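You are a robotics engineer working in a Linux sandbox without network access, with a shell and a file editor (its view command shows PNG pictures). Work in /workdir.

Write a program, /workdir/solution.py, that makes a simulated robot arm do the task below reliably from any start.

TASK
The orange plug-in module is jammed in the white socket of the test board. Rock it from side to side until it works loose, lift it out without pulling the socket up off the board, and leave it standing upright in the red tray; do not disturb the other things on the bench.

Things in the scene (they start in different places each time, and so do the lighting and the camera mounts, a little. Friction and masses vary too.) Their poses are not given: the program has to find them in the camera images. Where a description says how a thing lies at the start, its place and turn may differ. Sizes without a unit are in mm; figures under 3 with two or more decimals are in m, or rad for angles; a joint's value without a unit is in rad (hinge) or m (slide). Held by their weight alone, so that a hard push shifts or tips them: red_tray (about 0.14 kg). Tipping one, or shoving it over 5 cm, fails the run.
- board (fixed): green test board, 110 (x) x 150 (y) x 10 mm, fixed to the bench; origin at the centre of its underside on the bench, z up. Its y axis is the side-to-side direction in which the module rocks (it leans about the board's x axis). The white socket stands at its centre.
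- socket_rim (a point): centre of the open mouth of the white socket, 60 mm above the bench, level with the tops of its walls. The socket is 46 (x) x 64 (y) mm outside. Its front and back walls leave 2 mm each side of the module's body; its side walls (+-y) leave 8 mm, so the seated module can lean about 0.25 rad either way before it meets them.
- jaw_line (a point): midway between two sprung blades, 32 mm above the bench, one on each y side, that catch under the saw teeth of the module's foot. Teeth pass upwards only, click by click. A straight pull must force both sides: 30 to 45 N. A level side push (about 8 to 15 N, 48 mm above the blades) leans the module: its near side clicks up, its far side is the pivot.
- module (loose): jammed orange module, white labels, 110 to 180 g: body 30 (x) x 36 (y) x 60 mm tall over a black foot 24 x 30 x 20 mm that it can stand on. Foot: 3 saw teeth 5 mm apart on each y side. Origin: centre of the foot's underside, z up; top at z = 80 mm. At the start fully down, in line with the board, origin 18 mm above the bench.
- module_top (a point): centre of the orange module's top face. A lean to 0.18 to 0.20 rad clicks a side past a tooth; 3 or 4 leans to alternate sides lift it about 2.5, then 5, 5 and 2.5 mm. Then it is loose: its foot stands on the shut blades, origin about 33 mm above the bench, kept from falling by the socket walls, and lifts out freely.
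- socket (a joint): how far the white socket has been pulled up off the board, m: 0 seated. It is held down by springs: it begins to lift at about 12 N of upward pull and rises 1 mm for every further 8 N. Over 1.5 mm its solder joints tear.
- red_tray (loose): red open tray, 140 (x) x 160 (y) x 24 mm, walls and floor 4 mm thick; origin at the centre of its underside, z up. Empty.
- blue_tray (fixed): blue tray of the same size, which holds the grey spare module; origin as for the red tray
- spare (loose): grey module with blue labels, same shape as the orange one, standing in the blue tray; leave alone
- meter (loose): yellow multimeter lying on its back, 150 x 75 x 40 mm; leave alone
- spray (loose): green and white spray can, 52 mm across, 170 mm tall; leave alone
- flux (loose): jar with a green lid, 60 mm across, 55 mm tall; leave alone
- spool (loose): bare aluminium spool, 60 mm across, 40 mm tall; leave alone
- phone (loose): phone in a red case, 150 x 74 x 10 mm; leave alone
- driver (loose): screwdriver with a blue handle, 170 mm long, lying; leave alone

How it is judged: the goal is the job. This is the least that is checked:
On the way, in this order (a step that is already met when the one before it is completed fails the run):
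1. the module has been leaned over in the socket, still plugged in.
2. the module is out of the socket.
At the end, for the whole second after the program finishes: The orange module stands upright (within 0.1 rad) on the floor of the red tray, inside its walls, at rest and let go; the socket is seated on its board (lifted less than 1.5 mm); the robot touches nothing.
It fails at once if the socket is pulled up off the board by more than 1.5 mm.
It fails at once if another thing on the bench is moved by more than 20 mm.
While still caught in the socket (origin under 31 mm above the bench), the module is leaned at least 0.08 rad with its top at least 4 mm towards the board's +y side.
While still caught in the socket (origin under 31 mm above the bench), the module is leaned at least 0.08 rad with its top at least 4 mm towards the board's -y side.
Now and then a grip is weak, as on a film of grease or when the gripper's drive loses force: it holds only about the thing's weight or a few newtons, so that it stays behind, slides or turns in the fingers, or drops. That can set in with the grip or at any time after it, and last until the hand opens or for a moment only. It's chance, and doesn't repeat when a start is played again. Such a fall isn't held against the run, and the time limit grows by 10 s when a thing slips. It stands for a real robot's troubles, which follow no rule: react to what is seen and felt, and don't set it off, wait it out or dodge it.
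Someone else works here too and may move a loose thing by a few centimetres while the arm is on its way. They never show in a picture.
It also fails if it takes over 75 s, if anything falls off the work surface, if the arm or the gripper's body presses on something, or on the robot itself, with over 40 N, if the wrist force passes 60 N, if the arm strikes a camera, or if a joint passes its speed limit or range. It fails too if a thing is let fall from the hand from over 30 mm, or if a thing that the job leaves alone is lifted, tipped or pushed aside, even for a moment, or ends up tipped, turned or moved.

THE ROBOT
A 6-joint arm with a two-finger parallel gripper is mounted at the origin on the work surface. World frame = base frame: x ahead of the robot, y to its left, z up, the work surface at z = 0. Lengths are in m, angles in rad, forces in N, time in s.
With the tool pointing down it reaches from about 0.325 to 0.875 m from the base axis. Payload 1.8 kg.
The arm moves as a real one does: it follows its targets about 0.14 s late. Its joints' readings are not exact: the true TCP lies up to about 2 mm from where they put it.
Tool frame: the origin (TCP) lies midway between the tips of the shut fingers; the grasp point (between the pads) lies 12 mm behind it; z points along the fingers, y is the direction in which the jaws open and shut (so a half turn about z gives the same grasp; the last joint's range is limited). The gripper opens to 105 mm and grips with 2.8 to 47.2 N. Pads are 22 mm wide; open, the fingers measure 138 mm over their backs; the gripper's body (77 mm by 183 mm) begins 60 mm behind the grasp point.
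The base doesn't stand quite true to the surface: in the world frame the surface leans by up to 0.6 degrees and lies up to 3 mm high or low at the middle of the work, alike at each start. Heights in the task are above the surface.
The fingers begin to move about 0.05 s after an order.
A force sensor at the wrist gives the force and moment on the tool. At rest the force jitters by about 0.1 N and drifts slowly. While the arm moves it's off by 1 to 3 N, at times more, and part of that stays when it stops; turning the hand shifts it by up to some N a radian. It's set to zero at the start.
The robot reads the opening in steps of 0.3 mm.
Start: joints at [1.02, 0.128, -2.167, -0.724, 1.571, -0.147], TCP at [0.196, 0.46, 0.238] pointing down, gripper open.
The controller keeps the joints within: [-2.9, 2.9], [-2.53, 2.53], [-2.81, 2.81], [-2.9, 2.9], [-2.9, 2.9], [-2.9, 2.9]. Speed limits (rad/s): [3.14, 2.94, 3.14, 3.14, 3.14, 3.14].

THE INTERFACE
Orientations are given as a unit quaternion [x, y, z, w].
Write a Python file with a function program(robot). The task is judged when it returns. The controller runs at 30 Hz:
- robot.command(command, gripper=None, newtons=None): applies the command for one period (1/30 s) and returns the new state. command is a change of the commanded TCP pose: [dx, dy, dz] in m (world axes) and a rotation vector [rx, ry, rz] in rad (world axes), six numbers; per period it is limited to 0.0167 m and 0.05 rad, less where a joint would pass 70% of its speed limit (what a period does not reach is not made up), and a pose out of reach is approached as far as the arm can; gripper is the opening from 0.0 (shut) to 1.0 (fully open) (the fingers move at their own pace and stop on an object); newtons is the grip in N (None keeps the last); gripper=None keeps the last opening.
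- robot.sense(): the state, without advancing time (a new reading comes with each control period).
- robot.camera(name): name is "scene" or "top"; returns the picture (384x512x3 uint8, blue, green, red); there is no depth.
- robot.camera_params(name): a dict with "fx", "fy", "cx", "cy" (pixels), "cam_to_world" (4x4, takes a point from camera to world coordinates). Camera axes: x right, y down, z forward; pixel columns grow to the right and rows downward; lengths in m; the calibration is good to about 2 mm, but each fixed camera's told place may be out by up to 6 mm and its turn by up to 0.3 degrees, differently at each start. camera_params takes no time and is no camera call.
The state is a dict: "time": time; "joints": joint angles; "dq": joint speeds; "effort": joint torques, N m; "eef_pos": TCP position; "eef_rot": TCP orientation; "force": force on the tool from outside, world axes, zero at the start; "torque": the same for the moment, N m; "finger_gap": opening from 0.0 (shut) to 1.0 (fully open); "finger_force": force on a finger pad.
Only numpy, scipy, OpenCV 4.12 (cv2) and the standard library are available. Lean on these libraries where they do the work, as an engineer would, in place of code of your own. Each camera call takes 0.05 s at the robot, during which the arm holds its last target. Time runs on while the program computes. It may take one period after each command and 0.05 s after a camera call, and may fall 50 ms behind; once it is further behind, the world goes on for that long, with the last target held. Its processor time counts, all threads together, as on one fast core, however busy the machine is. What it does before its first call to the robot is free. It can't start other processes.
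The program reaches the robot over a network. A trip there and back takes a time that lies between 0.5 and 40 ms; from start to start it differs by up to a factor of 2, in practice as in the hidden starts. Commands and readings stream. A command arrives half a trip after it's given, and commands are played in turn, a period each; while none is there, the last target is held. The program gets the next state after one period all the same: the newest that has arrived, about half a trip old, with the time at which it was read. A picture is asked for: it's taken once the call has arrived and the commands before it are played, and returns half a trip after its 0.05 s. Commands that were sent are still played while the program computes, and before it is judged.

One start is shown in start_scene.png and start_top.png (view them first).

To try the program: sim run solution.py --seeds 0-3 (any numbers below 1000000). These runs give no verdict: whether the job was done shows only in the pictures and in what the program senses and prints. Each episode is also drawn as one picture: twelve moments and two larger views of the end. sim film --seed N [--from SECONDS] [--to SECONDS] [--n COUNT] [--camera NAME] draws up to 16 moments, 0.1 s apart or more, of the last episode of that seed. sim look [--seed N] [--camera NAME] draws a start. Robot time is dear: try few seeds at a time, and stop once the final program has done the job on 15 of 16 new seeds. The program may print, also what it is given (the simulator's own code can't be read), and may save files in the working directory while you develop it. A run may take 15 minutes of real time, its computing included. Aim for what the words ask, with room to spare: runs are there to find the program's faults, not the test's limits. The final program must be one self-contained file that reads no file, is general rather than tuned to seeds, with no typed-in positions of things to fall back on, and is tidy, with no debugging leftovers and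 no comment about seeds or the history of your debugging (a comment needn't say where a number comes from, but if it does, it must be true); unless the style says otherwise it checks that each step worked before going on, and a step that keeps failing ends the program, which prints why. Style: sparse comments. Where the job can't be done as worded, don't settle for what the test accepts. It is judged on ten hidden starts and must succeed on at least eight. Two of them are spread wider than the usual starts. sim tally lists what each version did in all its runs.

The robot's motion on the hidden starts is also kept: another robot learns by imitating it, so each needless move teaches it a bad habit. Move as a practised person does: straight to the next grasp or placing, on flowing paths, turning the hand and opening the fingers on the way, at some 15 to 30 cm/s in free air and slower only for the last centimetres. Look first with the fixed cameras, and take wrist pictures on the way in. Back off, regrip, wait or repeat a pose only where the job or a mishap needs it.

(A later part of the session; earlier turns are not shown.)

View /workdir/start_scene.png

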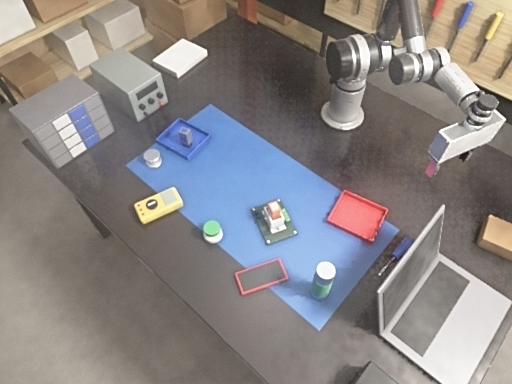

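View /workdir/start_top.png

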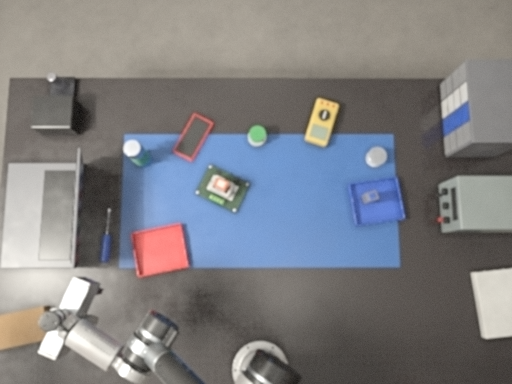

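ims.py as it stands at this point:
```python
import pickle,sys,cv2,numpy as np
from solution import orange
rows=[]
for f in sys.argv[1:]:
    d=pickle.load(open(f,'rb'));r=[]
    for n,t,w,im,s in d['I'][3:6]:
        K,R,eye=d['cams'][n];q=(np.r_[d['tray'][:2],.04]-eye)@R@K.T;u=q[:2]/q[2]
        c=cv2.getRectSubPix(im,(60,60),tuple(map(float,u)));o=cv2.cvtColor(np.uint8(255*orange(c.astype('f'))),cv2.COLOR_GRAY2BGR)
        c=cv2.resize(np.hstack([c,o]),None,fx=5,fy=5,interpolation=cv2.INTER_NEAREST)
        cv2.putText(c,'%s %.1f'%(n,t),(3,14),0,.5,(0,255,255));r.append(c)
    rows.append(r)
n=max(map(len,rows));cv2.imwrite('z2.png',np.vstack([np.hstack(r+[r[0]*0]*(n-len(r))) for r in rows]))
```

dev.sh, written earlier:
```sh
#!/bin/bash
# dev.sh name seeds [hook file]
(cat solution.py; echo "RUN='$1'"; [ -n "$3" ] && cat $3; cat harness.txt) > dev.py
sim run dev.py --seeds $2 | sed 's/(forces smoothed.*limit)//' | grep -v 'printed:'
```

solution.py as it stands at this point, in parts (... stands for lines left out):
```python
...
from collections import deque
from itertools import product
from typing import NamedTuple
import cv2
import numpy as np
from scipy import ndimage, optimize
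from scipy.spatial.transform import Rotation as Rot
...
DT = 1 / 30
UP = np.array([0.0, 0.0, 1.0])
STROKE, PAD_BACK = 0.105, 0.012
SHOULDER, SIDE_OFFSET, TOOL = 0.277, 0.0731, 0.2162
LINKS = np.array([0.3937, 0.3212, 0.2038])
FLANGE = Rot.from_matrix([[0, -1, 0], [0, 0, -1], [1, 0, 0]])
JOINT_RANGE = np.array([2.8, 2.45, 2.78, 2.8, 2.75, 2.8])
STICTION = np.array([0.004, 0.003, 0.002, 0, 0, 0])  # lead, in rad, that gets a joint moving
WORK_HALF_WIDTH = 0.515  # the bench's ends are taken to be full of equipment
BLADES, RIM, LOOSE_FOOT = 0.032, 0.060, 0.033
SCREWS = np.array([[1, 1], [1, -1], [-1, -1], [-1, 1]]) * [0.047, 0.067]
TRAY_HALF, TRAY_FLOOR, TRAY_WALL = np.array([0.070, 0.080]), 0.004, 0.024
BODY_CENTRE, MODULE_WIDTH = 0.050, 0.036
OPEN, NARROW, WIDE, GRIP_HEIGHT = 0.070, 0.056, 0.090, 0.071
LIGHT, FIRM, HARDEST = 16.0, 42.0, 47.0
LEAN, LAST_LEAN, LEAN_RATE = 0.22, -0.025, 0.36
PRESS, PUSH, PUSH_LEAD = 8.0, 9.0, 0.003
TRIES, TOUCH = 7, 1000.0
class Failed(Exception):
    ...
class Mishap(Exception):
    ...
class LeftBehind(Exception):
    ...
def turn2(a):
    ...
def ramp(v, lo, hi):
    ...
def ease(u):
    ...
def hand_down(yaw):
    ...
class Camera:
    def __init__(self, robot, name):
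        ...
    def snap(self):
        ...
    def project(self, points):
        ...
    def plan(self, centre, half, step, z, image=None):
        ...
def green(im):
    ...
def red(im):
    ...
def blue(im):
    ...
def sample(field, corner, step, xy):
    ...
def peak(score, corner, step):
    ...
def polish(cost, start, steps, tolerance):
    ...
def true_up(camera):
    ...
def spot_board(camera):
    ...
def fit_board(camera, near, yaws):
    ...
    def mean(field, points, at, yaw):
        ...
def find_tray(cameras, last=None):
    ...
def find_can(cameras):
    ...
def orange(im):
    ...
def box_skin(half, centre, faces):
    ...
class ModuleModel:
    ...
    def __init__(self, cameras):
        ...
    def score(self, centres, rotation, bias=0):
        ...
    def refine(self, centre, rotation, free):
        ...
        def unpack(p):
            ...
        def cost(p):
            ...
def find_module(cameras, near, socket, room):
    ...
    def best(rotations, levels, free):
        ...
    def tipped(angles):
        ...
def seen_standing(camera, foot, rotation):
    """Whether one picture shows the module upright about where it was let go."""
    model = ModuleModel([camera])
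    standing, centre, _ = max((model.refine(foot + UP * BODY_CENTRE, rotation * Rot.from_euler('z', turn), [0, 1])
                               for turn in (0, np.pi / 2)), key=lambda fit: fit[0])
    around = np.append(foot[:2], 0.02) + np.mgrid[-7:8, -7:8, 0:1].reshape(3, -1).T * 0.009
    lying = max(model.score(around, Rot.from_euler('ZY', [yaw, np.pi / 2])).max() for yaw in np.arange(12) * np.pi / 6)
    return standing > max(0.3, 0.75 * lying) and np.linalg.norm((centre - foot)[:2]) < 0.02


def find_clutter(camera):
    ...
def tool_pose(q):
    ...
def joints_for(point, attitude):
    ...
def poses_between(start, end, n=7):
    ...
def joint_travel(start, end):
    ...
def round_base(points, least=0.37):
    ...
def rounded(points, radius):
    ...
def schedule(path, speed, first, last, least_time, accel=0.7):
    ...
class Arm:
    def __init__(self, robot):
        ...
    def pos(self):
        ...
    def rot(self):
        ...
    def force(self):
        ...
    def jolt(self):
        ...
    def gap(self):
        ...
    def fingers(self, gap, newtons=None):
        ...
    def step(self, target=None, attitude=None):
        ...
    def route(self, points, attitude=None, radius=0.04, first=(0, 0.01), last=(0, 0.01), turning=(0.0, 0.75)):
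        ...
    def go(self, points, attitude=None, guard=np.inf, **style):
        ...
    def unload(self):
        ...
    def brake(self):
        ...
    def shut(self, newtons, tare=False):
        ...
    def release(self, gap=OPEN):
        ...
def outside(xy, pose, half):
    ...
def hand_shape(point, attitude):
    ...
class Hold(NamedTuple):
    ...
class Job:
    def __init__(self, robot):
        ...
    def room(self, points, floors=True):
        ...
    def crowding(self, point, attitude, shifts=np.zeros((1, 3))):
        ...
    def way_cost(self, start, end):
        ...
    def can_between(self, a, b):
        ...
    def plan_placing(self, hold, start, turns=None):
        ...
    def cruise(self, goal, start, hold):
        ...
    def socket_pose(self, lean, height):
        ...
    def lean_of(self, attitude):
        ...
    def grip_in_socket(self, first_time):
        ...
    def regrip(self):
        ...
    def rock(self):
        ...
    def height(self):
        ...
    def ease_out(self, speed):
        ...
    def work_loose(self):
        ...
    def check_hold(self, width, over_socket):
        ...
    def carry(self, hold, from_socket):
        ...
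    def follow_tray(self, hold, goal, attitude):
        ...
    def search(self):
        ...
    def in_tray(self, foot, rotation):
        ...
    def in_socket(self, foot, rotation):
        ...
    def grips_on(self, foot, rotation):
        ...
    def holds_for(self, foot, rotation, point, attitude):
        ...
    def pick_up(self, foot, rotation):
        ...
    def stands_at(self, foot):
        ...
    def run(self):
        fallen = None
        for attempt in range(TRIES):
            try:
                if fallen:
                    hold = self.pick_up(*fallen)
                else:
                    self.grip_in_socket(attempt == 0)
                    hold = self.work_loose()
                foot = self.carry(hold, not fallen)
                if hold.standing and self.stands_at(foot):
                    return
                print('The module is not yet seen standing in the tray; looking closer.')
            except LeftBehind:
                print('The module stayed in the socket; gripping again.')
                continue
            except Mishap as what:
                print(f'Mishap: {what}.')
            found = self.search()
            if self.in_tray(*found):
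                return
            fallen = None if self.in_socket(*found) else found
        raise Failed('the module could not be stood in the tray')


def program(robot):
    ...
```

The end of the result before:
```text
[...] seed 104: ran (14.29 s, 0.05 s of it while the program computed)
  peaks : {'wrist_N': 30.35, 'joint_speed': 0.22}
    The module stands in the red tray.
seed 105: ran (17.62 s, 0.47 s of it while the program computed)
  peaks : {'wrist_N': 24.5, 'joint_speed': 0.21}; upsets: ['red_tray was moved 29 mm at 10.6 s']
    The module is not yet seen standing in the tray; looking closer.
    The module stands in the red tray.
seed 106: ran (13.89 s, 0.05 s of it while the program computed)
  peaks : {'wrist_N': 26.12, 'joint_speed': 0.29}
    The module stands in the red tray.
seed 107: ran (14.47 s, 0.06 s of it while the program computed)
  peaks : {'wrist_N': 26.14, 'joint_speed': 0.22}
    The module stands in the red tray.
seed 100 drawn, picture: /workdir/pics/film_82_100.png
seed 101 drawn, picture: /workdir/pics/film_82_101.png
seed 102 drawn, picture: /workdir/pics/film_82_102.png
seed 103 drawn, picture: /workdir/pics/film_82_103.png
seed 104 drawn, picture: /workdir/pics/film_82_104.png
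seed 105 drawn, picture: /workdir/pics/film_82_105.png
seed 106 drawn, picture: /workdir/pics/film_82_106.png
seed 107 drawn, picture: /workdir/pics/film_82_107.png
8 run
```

```bash
cd /workdir; ./dev.sh p 100 | grep -v drawn; ./dev.sh p 105 | grep -v drawn; python3 plot.py logs/p_*; python3 off.py logs/p_*; cp z2.png z3.png; python3 ims.py logs/p_*; python3 - <<'E'
import pickle,glob,numpy as np
from scipy.spatial.transform import Rotation as Rot
np.set_printoptions(precision=1,suppress=True,linewidth=200,floatmode='fixed')
for f in glob.glob('logs/p_*'):
  d=pickle.load(open(f,'rb'));B=Rot.from_euler('z',d['board'][2]).inv();o=np.r_[d['board'][:2],0];print(f)
  for s in [s for s in d['L'] if s['tag']=='ease_out'][:22]: print('%.2f'%s['time'],B.apply(s['eef_pos']-o)*1000,B.apply(s['cp']-o)*1000,B.apply(s['force']-s['zero']))
E
```

View /workdir/z1.png

View /workdir/z2.png

```text
seed 100: ran (14.32 s, 0.17 s of it while the program computed)
  peaks : {'wrist_N': 25.9, 'joint_speed': 0.28}
    The module stands in the red tray.
    rise 14.5 carry Fz max 16.8 logs/p_573_27.pkl board [ 0.573  0.027 -0.452] tray [ 0.408 -0.252 -0.17 ] pull 8.9 press 25.2 side 11.2
1 run
seed 105: ran (15.3 s, 0.18 s of it while the program computed)
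  peaks : {'wrist_N': 24.36, 'joint_speed': 0.21}; upsets: ['red_tray was moved 29 mm at 10.6 s']
    The module stands in the red tray.
    rise 14.3 carry Fz max 12.1 logs/p_605_-55.pkl board [ 0.605 -0.055  0.   ] tray [0.5   0.292 0.13 ] pull 8.4 press 23.3 side 12.5
1 run
logs/p_573_27.pkl stand 0.99 lying 0.92 [-4.612 -0.246] True
logs/p_605_-55.pkl stand 0.31 lying 0.24 [-11.322  -0.092] True
logs/p_605_-55.pkl
8.41 [ 2.1 -1.3 87.8] [ 2.5 -1.1 89.3] [ 1.4  0.3 18.2]
8.44 [ 2.1 -1.0 87.8] [ 2.5 -1.1 90.0] [ 1.1 -2.1 18.0]
8.47 [ 2.1 -0.9 87.8] [ 2.5 -1.1 90.6] [ 2.5 -3.7 14.9]
8.51 [ 1.9 -0.9 87.9] [ 2.6 -1.1 91.3] [ 3.4 -4.7 11.6]
8.54 [ 1.6 -0.7 87.9] [ 2.6 -1.2 92.0] [ 3.3 -4.5 10.5]
8.57 [ 1.3 -0.4 88.0] [ 2.7 -1.3 92.6] [ 2.8 -3.8  8.5]
8.61 [ 0.9 -0.1 88.0] [ 2.7 -1.3 93.3] [ 2.2 -3.3  6.5]
8.64 [ 0.5  0.2 88.1] [ 2.7 -1.4 94.0] [ 1.5 -2.4  5.2]
8.68 [ 0.1  0.4 88.2] [ 2.8 -1.4 94.6] [ 3.8 -2.8  1.1]
8.71 [-0.1  0.6 88.4] [ 2.8 -1.4 95.3] [ 9.5 -4.0 -4.3]
8.74 [-0.2  0.9 88.8] [ 2.9 -1.5 95.6] [10.9 -3.3 -5.7]
8.78 [-0.4  1.1 89.1] [ 3.1 -1.5 95.8] [10.6 -2.6 -5.3]
8.81 [-0.3  1.2 89.6] [ 3.2 -1.6 96.1] [ 9.1 -1.1 -4.9]
8.84 [-0.3  1.3 90.0] [ 3.3 -1.6 96.3] [ 8.1 -0.2 -4.5]
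8.88 [-0.3  1.3 90.4] [ 3.4 -1.6 96.6] [ 7.8  0.1 -3.9]
8.91 [-0.2  1.3 90.7] [ 3.5 -1.6 97.0] [ 7.3  0.2 -3.9]
8.94 [-0.2  1.3 90.9] [ 3.6 -1.6 97.3] [ 7.1 -0.0 -3.8]
8.97 [-0.2  1.3 91.1] [ 3.7 -1.6 97.7] [ 7.1  0.3 -3.7]
9.01 [-0.2  1.3 91.3] [ 3.8 -1.6 98.0] [ 6.6  0.1 -3.8]
9.04 [-0.2  1.3 91.5] [ 3.9 -1.6 98.4] [ 6.4 -0.2 -3.6]
9.07 [-0.1  1.3 91.7] [ 4.0 -1.6 98.7] [ 6.1 -0.3 -3.4]
9.11 [-0.1  1.2 92.0] [ 4.1 -1.6 99.1] [ 5.5 -0.3 -3.2]
logs/p_573_27.pkl
8.14 [ 1.6 -3.1 87.2] [ 1.1 -2.7 87.6] [1.7 2.2 9.5]
8.18 [ 1.5 -3.0 87.3] [ 1.1 -2.6 88.3] [ 2.0 -0.3  8.4]
8.21 [ 1.5 -2.9 87.3] [ 1.1 -2.6 88.9] [ 2.5 -2.2  7.4]
8.24 [ 1.3 -2.8 87.4] [ 1.2 -2.7 89.6] [ 1.4 -2.5  4.6]
8.28 [ 0.9 -2.4 87.6] [ 1.2 -2.7 90.3] [ 0.6 -1.2  0.3]
8.31 [ 0.6 -2.0 87.9] [ 1.2 -2.7 90.9] [ 0.0  0.1 -1.4]
8.34 [ 0.5 -1.9 88.5] [ 1.2 -2.7 91.4] [-0.0 -0.5 -1.4]
8.38 [ 0.8 -1.8 89.4] [ 1.2 -2.7 91.9] [ 0.2 -0.5 -1.4]
8.41 [ 1.1 -1.6 90.5] [ 1.2 -2.7 92.4] [ 0.2  0.0 -1.1]
8.44 [ 1.0 -1.6 91.2] [ 1.2 -2.7 92.9] [ 0.2 -0.1 -1.3]
```

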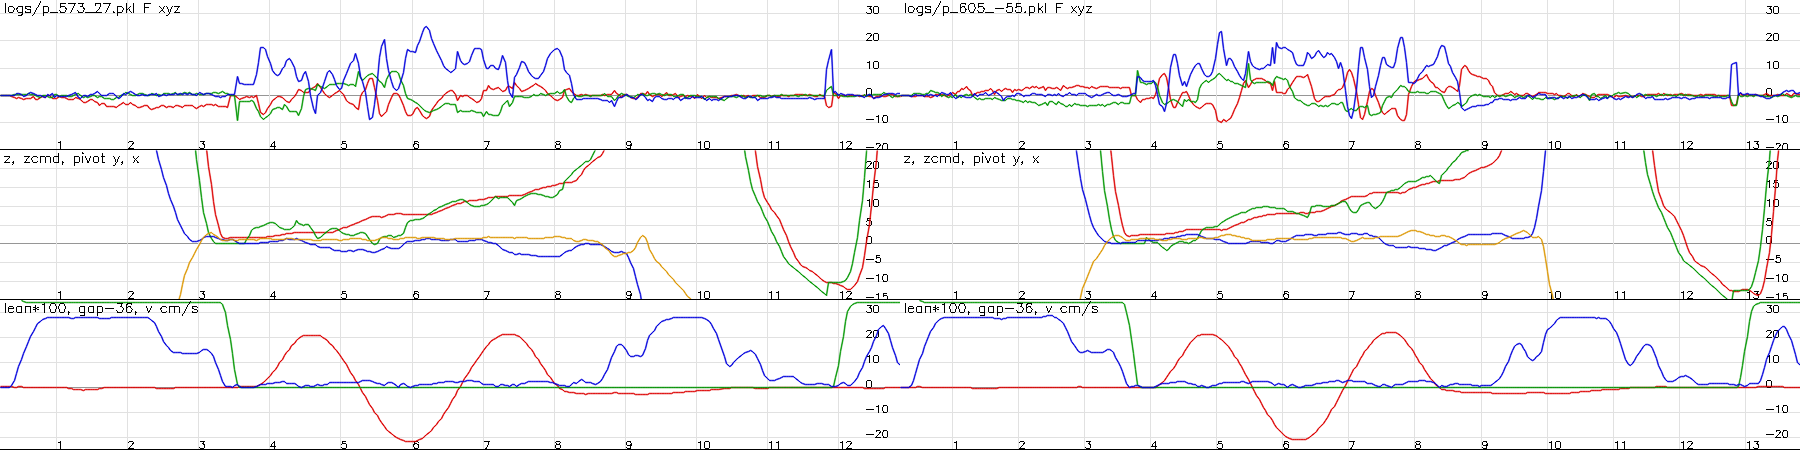

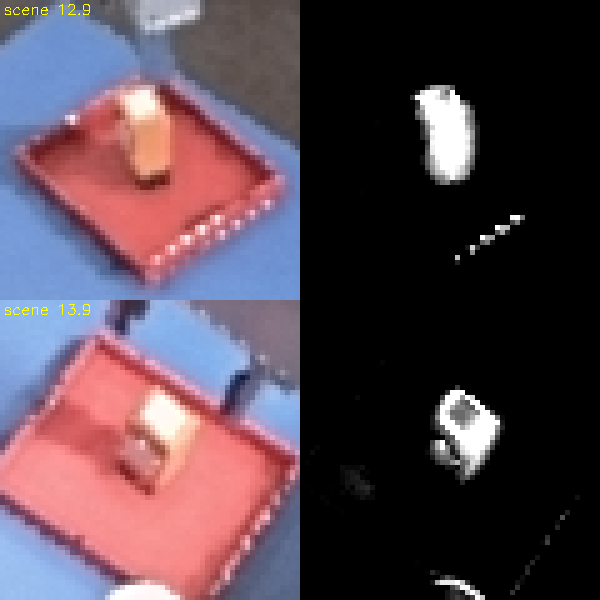

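```bash
cd /workdir; python3 - <<'E'
s=open('solution.py').read()
def rep(a,b):
    global s
    assert s.count(a)==1,(a,s.count(a))
    s=s.replace(a,b)
rep("standing > max(0.3, 0.75 * lying)","standing > max(0.1, 0.75 * lying)")
rep("fallen = None if self.in_socket(*found) else found","fallen = None if self.leans or self.in_socket(*found) else found")
open('solution.py','w').write(s)
E
sim run solution.py --seeds 200-207 | sed 's/(forces smoothed.*limit)//' | grep -v printed:; sim run solution.py --seeds 208-215 | sed 's/(forces smoothed.*limit)//' | grep -v printed:
```

```text
seed 200: ran (14.56 s, 0.05 s of it while the program computed)
  peaks : {'wrist_N': 26.87, 'joint_speed': 0.2}
    The module stands in the red tray.
seed 201: ran (13.51 s, 0.06 s of it while the program computed)
  peaks : {'wrist_N': 28.51, 'joint_speed': 0.22}
    The module stands in the red tray.
seed 202: ran (14.16 s, 0.06 s of it while the program computed)
  peaks : {'wrist_N': 23.68, 'joint_speed': 0.23}
    The module stands in the red tray.
seed 203: ran (14.53 s, 0.06 s of it while the program computed)
  peaks : {'wrist_N': 30.04, 'joint_speed': 0.24}; upsets: ['red_tray was moved 23 mm at 10.1 s']
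    The module stands in the red tray.
seed 204: ran (14.52 s, 0.05 s of it while the program computed)
  peaks : {'wrist_N': 23.81, 'joint_speed': 0.24}
    The module stands in the red tray.
seed 205: ran (14.87 s, 0.05 s of it while the program computed)
  peaks : {'wrist_N': 23.06, 'joint_speed': 0.22}; upsets: ['red_tray was moved 21 mm at 10.0 s']
    The module stands in the red tray.
seed 206: ran (14.32 s, 0.05 s of it while the program computed)
  peaks : {'wrist_N': 27.76, 'joint_speed': 0.2}; upsets: ['red_tray was moved 22 mm at 9.8 s']
    The module stands in the red tray.
seed 207: ran (14.85 s, 0.05 s of it while the program computed)
  peaks : {'wrist_N': 23.57, 'joint_speed': 0.22}; upsets: ['red_tray was moved 16 mm at 1.1 s']
    The module stands in the red tray.
seed 200 drawn, picture: /workdir/pics/film_92_200.png
seed 201 drawn, picture: /workdir/pics/film_92_201.png
seed 202 drawn, picture: /workdir/pics/film_92_202.png
seed 203 drawn, picture: /workdir/pics/film_92_203.png
seed 204 drawn, picture: /workdir/pics/film_92_204.png
seed 205 drawn, picture: /workdir/pics/film_92_205.png
seed 206 drawn, picture: /workdir/pics/film_92_206.png
seed 207 drawn, picture: /workdir/pics/film_92_207.png
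8 run
seed 208: ran (15.11 s, 0.06 s of it while the program computed)
  peaks : {'wrist_N': 25.24, 'joint_speed': 0.25}
    The module stands in the red tray.
seed 209: ran (14.46 s, 0.06 s of it while the program computed)
  peaks : {'wrist_N': 26.8, 'joint_speed': 0.21}
    The module stands in the red tray.
seed 210: ran (14.6 s, 0.06 s of it while the program computed)
  peaks : {'wrist_N': 26.73, 'joint_speed': 0.25}; upsets: ['red_tray was moved 23 mm at 10.2 s']
    The module stands in the red tray.
seed 211: ran (15.71 s, 0.06 s of it while the program computed)
  peaks : {'wrist_N': 20.91, 'joint_speed': 0.25}; upsets: ['red_tray was moved 22 mm at 11.1 s']
    The grip slipped in the socket; taking a new hold.
    The module stands in the red tray.
seed 212: ran (14.68 s, 0.05 s of it while the program computed)
  peaks : {'wrist_N': 25.52, 'joint_speed': 0.2}
    The module stands in the red tray.
seed 213: ran (14.03 s, 0.05 s of it while the program computed)
  peaks : {'wrist_N': 20.18, 'joint_speed': 0.2}
    The module stands in the red tray.
seed 214: ran (13.99 s, 0.06 s of it while the program computed)
  peaks : {'wrist_N': 24.73, 'joint_speed': 0.27}; upsets: ['red_tray was moved 24 mm at 1.1 s']
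    The module stands in the red tray.
seed 215: ran (14.83 s, 0.05 s of it while the program computed)
  peaks : {'wrist_N': 28.31, 'joint_speed': 0.21}; upsets: ['red_tray was moved 25 mm at 10.1 s']
    The module stands in the red tray.
seed 208 drawn, picture: /workdir/pics/film_100_208.png
seed 209 drawn, picture: /workdir/pics/film_100_209.png
seed 210 drawn, picture: /workdir/pics/film_100_210.png
seed 211 drawn, picture: /workdir/pics/film_100_211.png
seed 212 drawn, picture: /workdir/pics/film_100_212.png
seed 213 drawn, picture: /workdir/pics/film_100_213.png
seed 214 drawn, picture: /workdir/pics/film_100_214.png
seed 215 drawn, picture: /workdir/pics/film_100_215.png
8 run
```

```bash
cd /workdir && python3 -c "
import cv2,numpy as np
fs=[f'pics/film_92_{s}.png' for s in range(200,208)]+[f'pics/film_100_{s}.png' for s in range(208,216)]
for k in range(2):
    t=[]
    for f in fs[8*k:8*k+8]:
        im=cv2.imread(f); c=cv2.resize(im[-450:],(960,360),interpolation=cv2.INTER_AREA)
        cv2.putText(c,f[-7:-4],(5,350),0,1,(0,255,255),2); t.append(c)
    cv2.imwrite(f'ends{k}.png',np.vstack([np.hstack(t[i:i+2]) for i in range(0,8,2)]))
"; sim tally | tail -30; ls -l solution.py; wc -l solution.py
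```

View /workdir/ends0.png

View /workdir/ends1.png

```text
versions 1-11: 53 runs
version 12, dev.py: 1 runs, on seeds 17; peak wrist force 25 N, highest fall 0 mm, largest shift of a thing to be left alone 0 mm
version 13, dev.py: 1 runs, on seeds 17; peak wrist force 23 N, highest fall 0 mm, largest shift of a thing to be left alone 0 mm
version 14, dev.py: 1 runs, on seeds 17; peak wrist force 43 N, highest fall 0 mm, largest shift of a thing to be left alone 0 mm
version 15, dev.py: 6 runs, on seeds 14-19; peak wrist force 34 N, highest fall 0 mm, largest shift of a thing to be left alone 0 mm
version 16, dev.py: 1 runs, on seeds 17; peak wrist force 25 N, highest fall 0 mm, largest shift of a thing to be left alone 0 mm
version 17, dev.py: 3 runs, on seeds 16-18; peak wrist force 28 N, highest fall 13 mm, largest shift of a thing to be left alone 0 mm
version 18, dev.py: 1 runs, on seeds 19; peak wrist force 26 N, highest fall 0 mm, largest shift of a thing to be left alone 0 mm
version 19, dev.py: 2 runs, on seeds 11,16; peak wrist force 28 N, highest fall 58 mm, largest shift of a thing to be left alone 0 mm
version 20, dev.py: 5 runs, on seeds 11,16-19; peak wrist force 31 N, highest fall 64 mm, largest shift of a thing to be left alone 0 mm
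version 21, solution.py: 8 runs, on seeds 100-107; peak wrist force 30 N, highest fall 0 mm, largest shift of a thing to be left alone 0 mm
version 22, dev.py: 2 runs, on seeds 100,105; peak wrist force 26 N, highest fall 0 mm, largest shift of a thing to be left alone 0 mm
version 23, solution.py as it stands: 16 runs, on seeds 200-215; peak wrist force 30 N, highest fall 0 mm, largest shift of a thing to be left alone 0 mm
-rw-r--r-- 1 agent agent 46682 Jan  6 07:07 solution.py
946 solution.py
```

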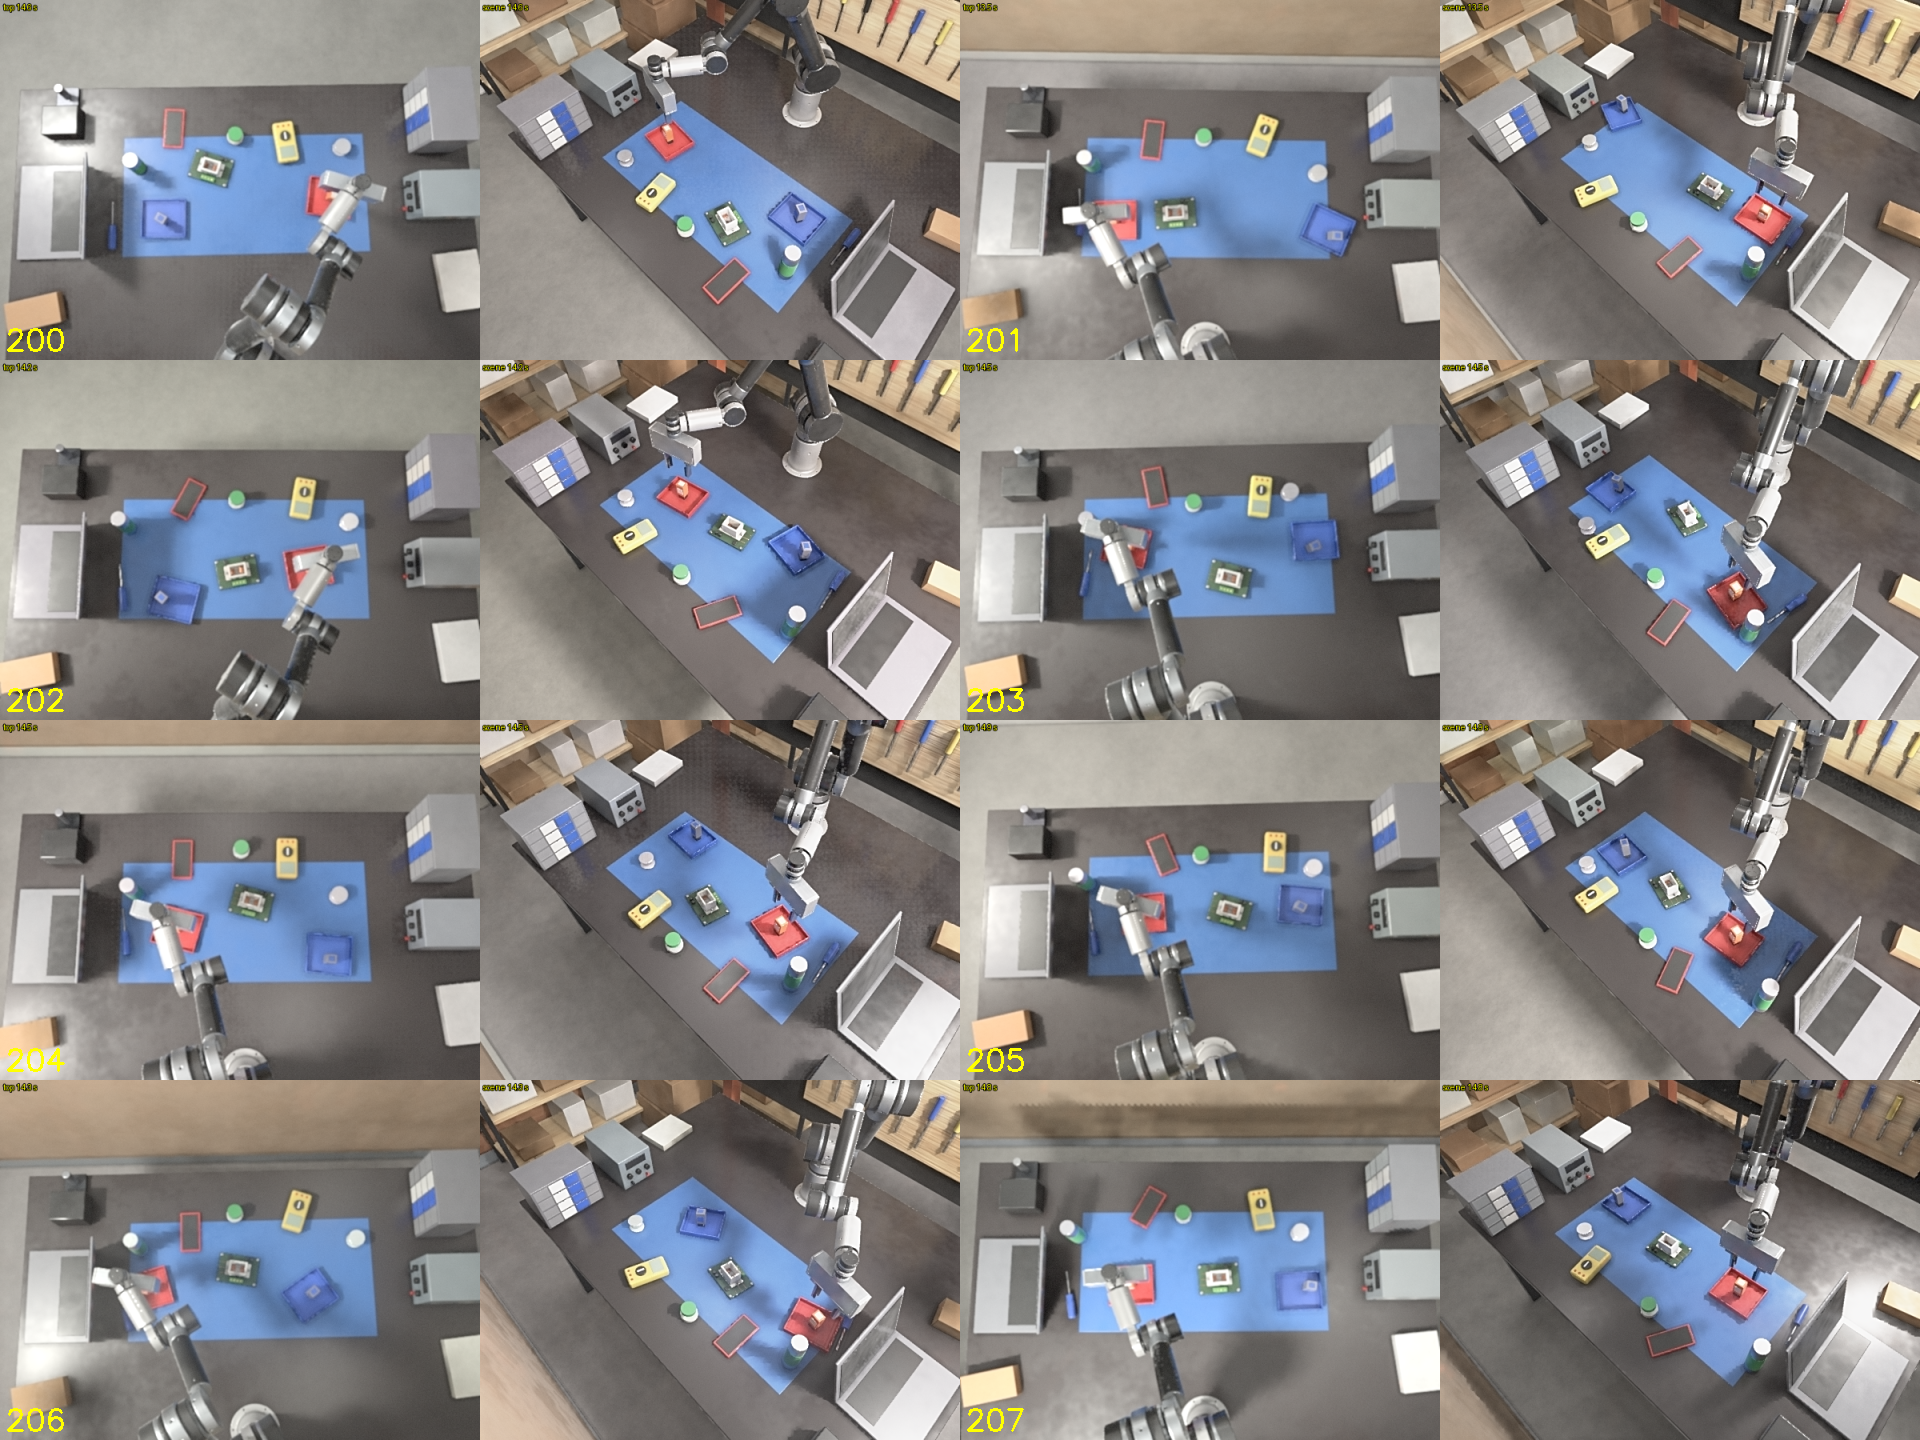

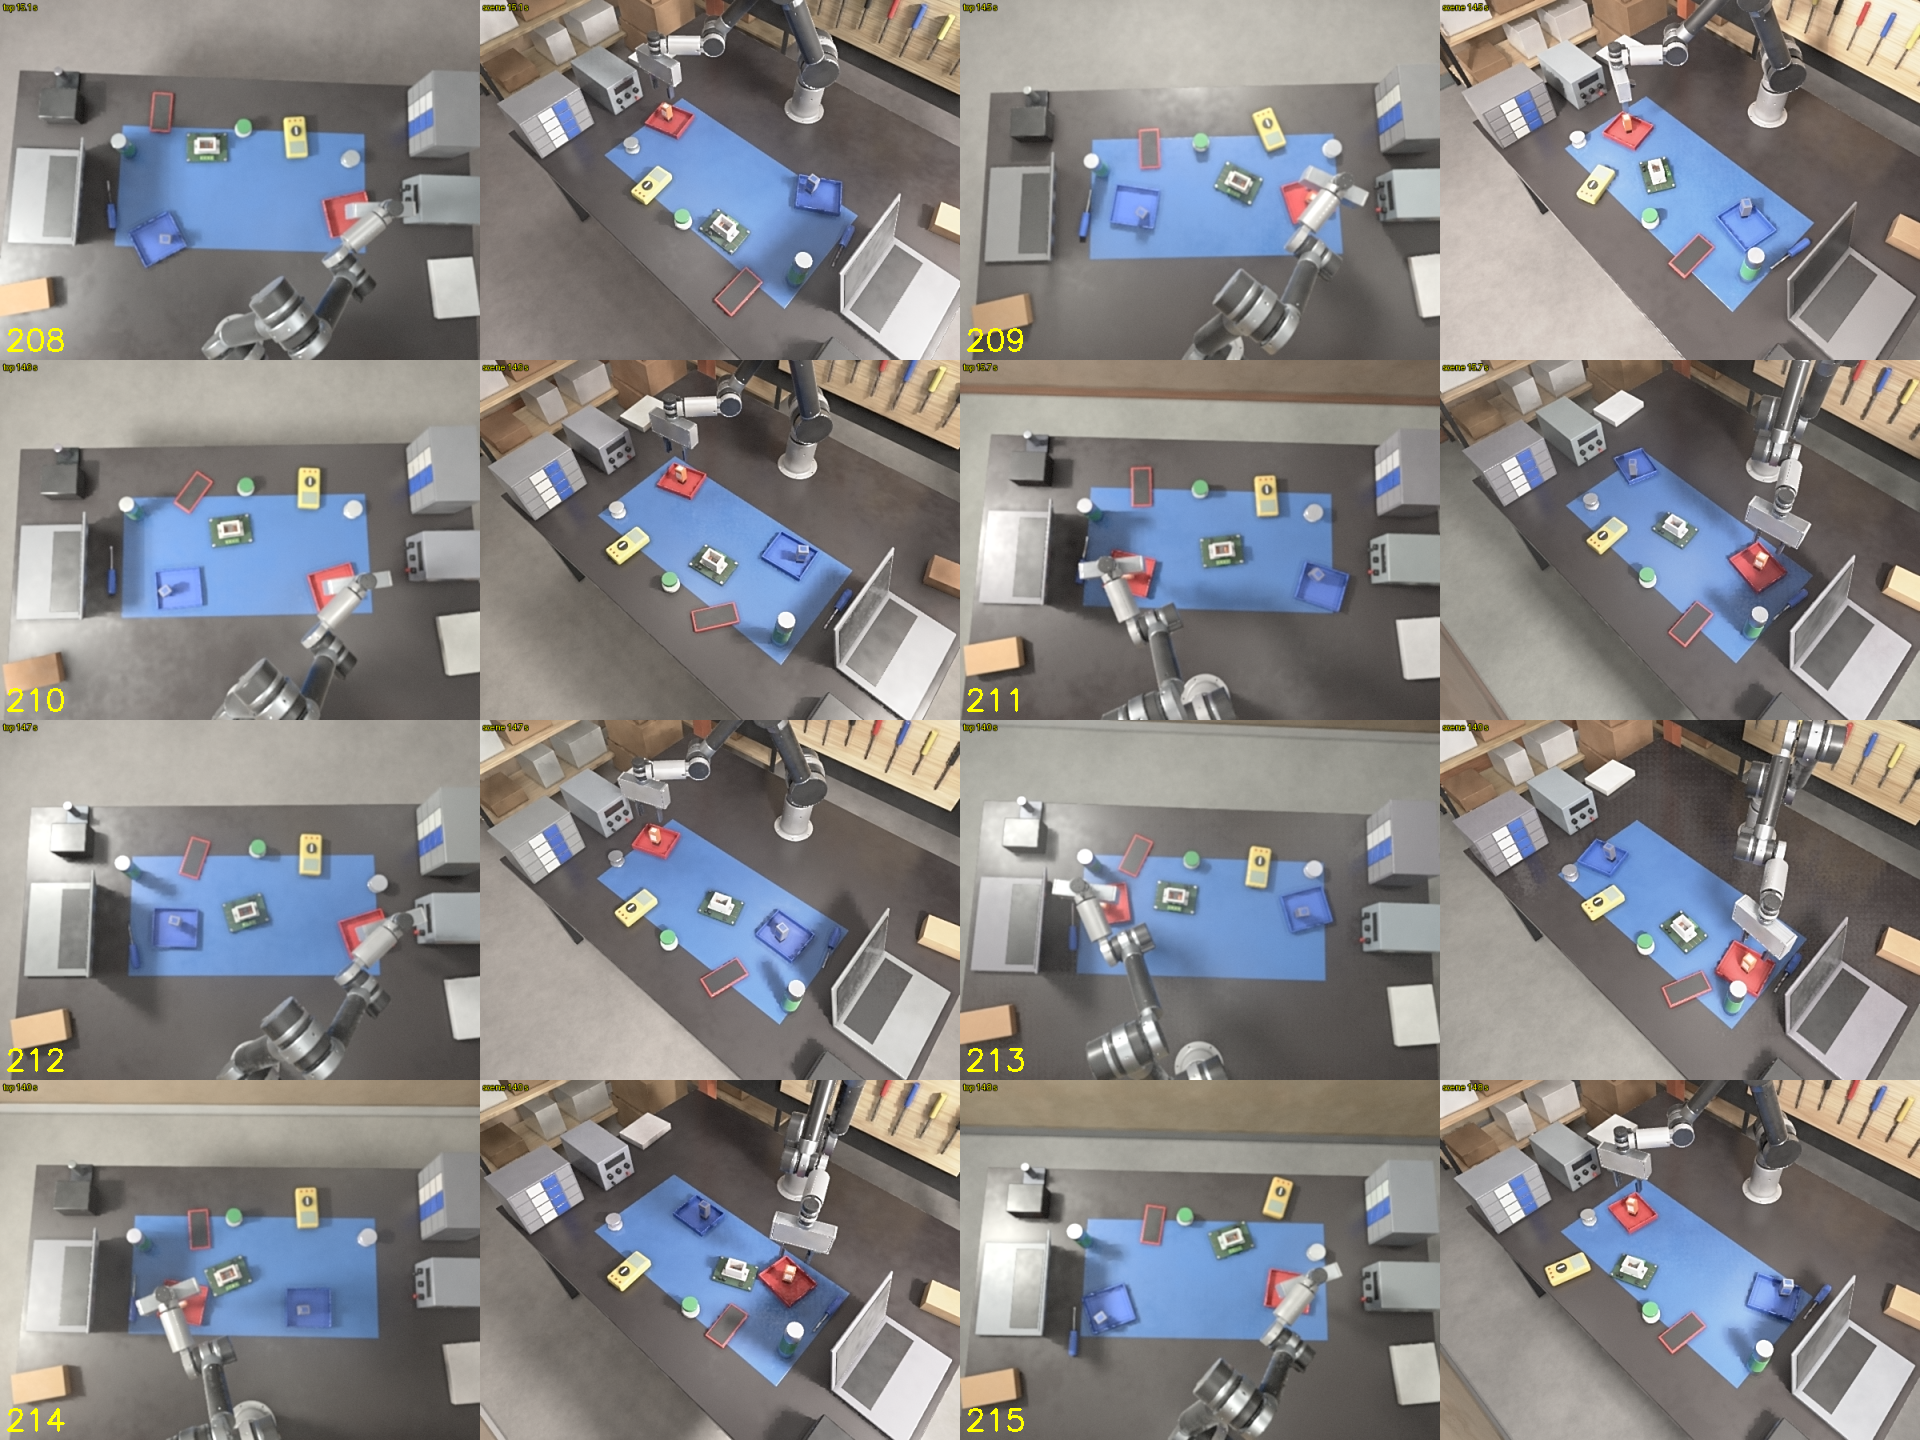

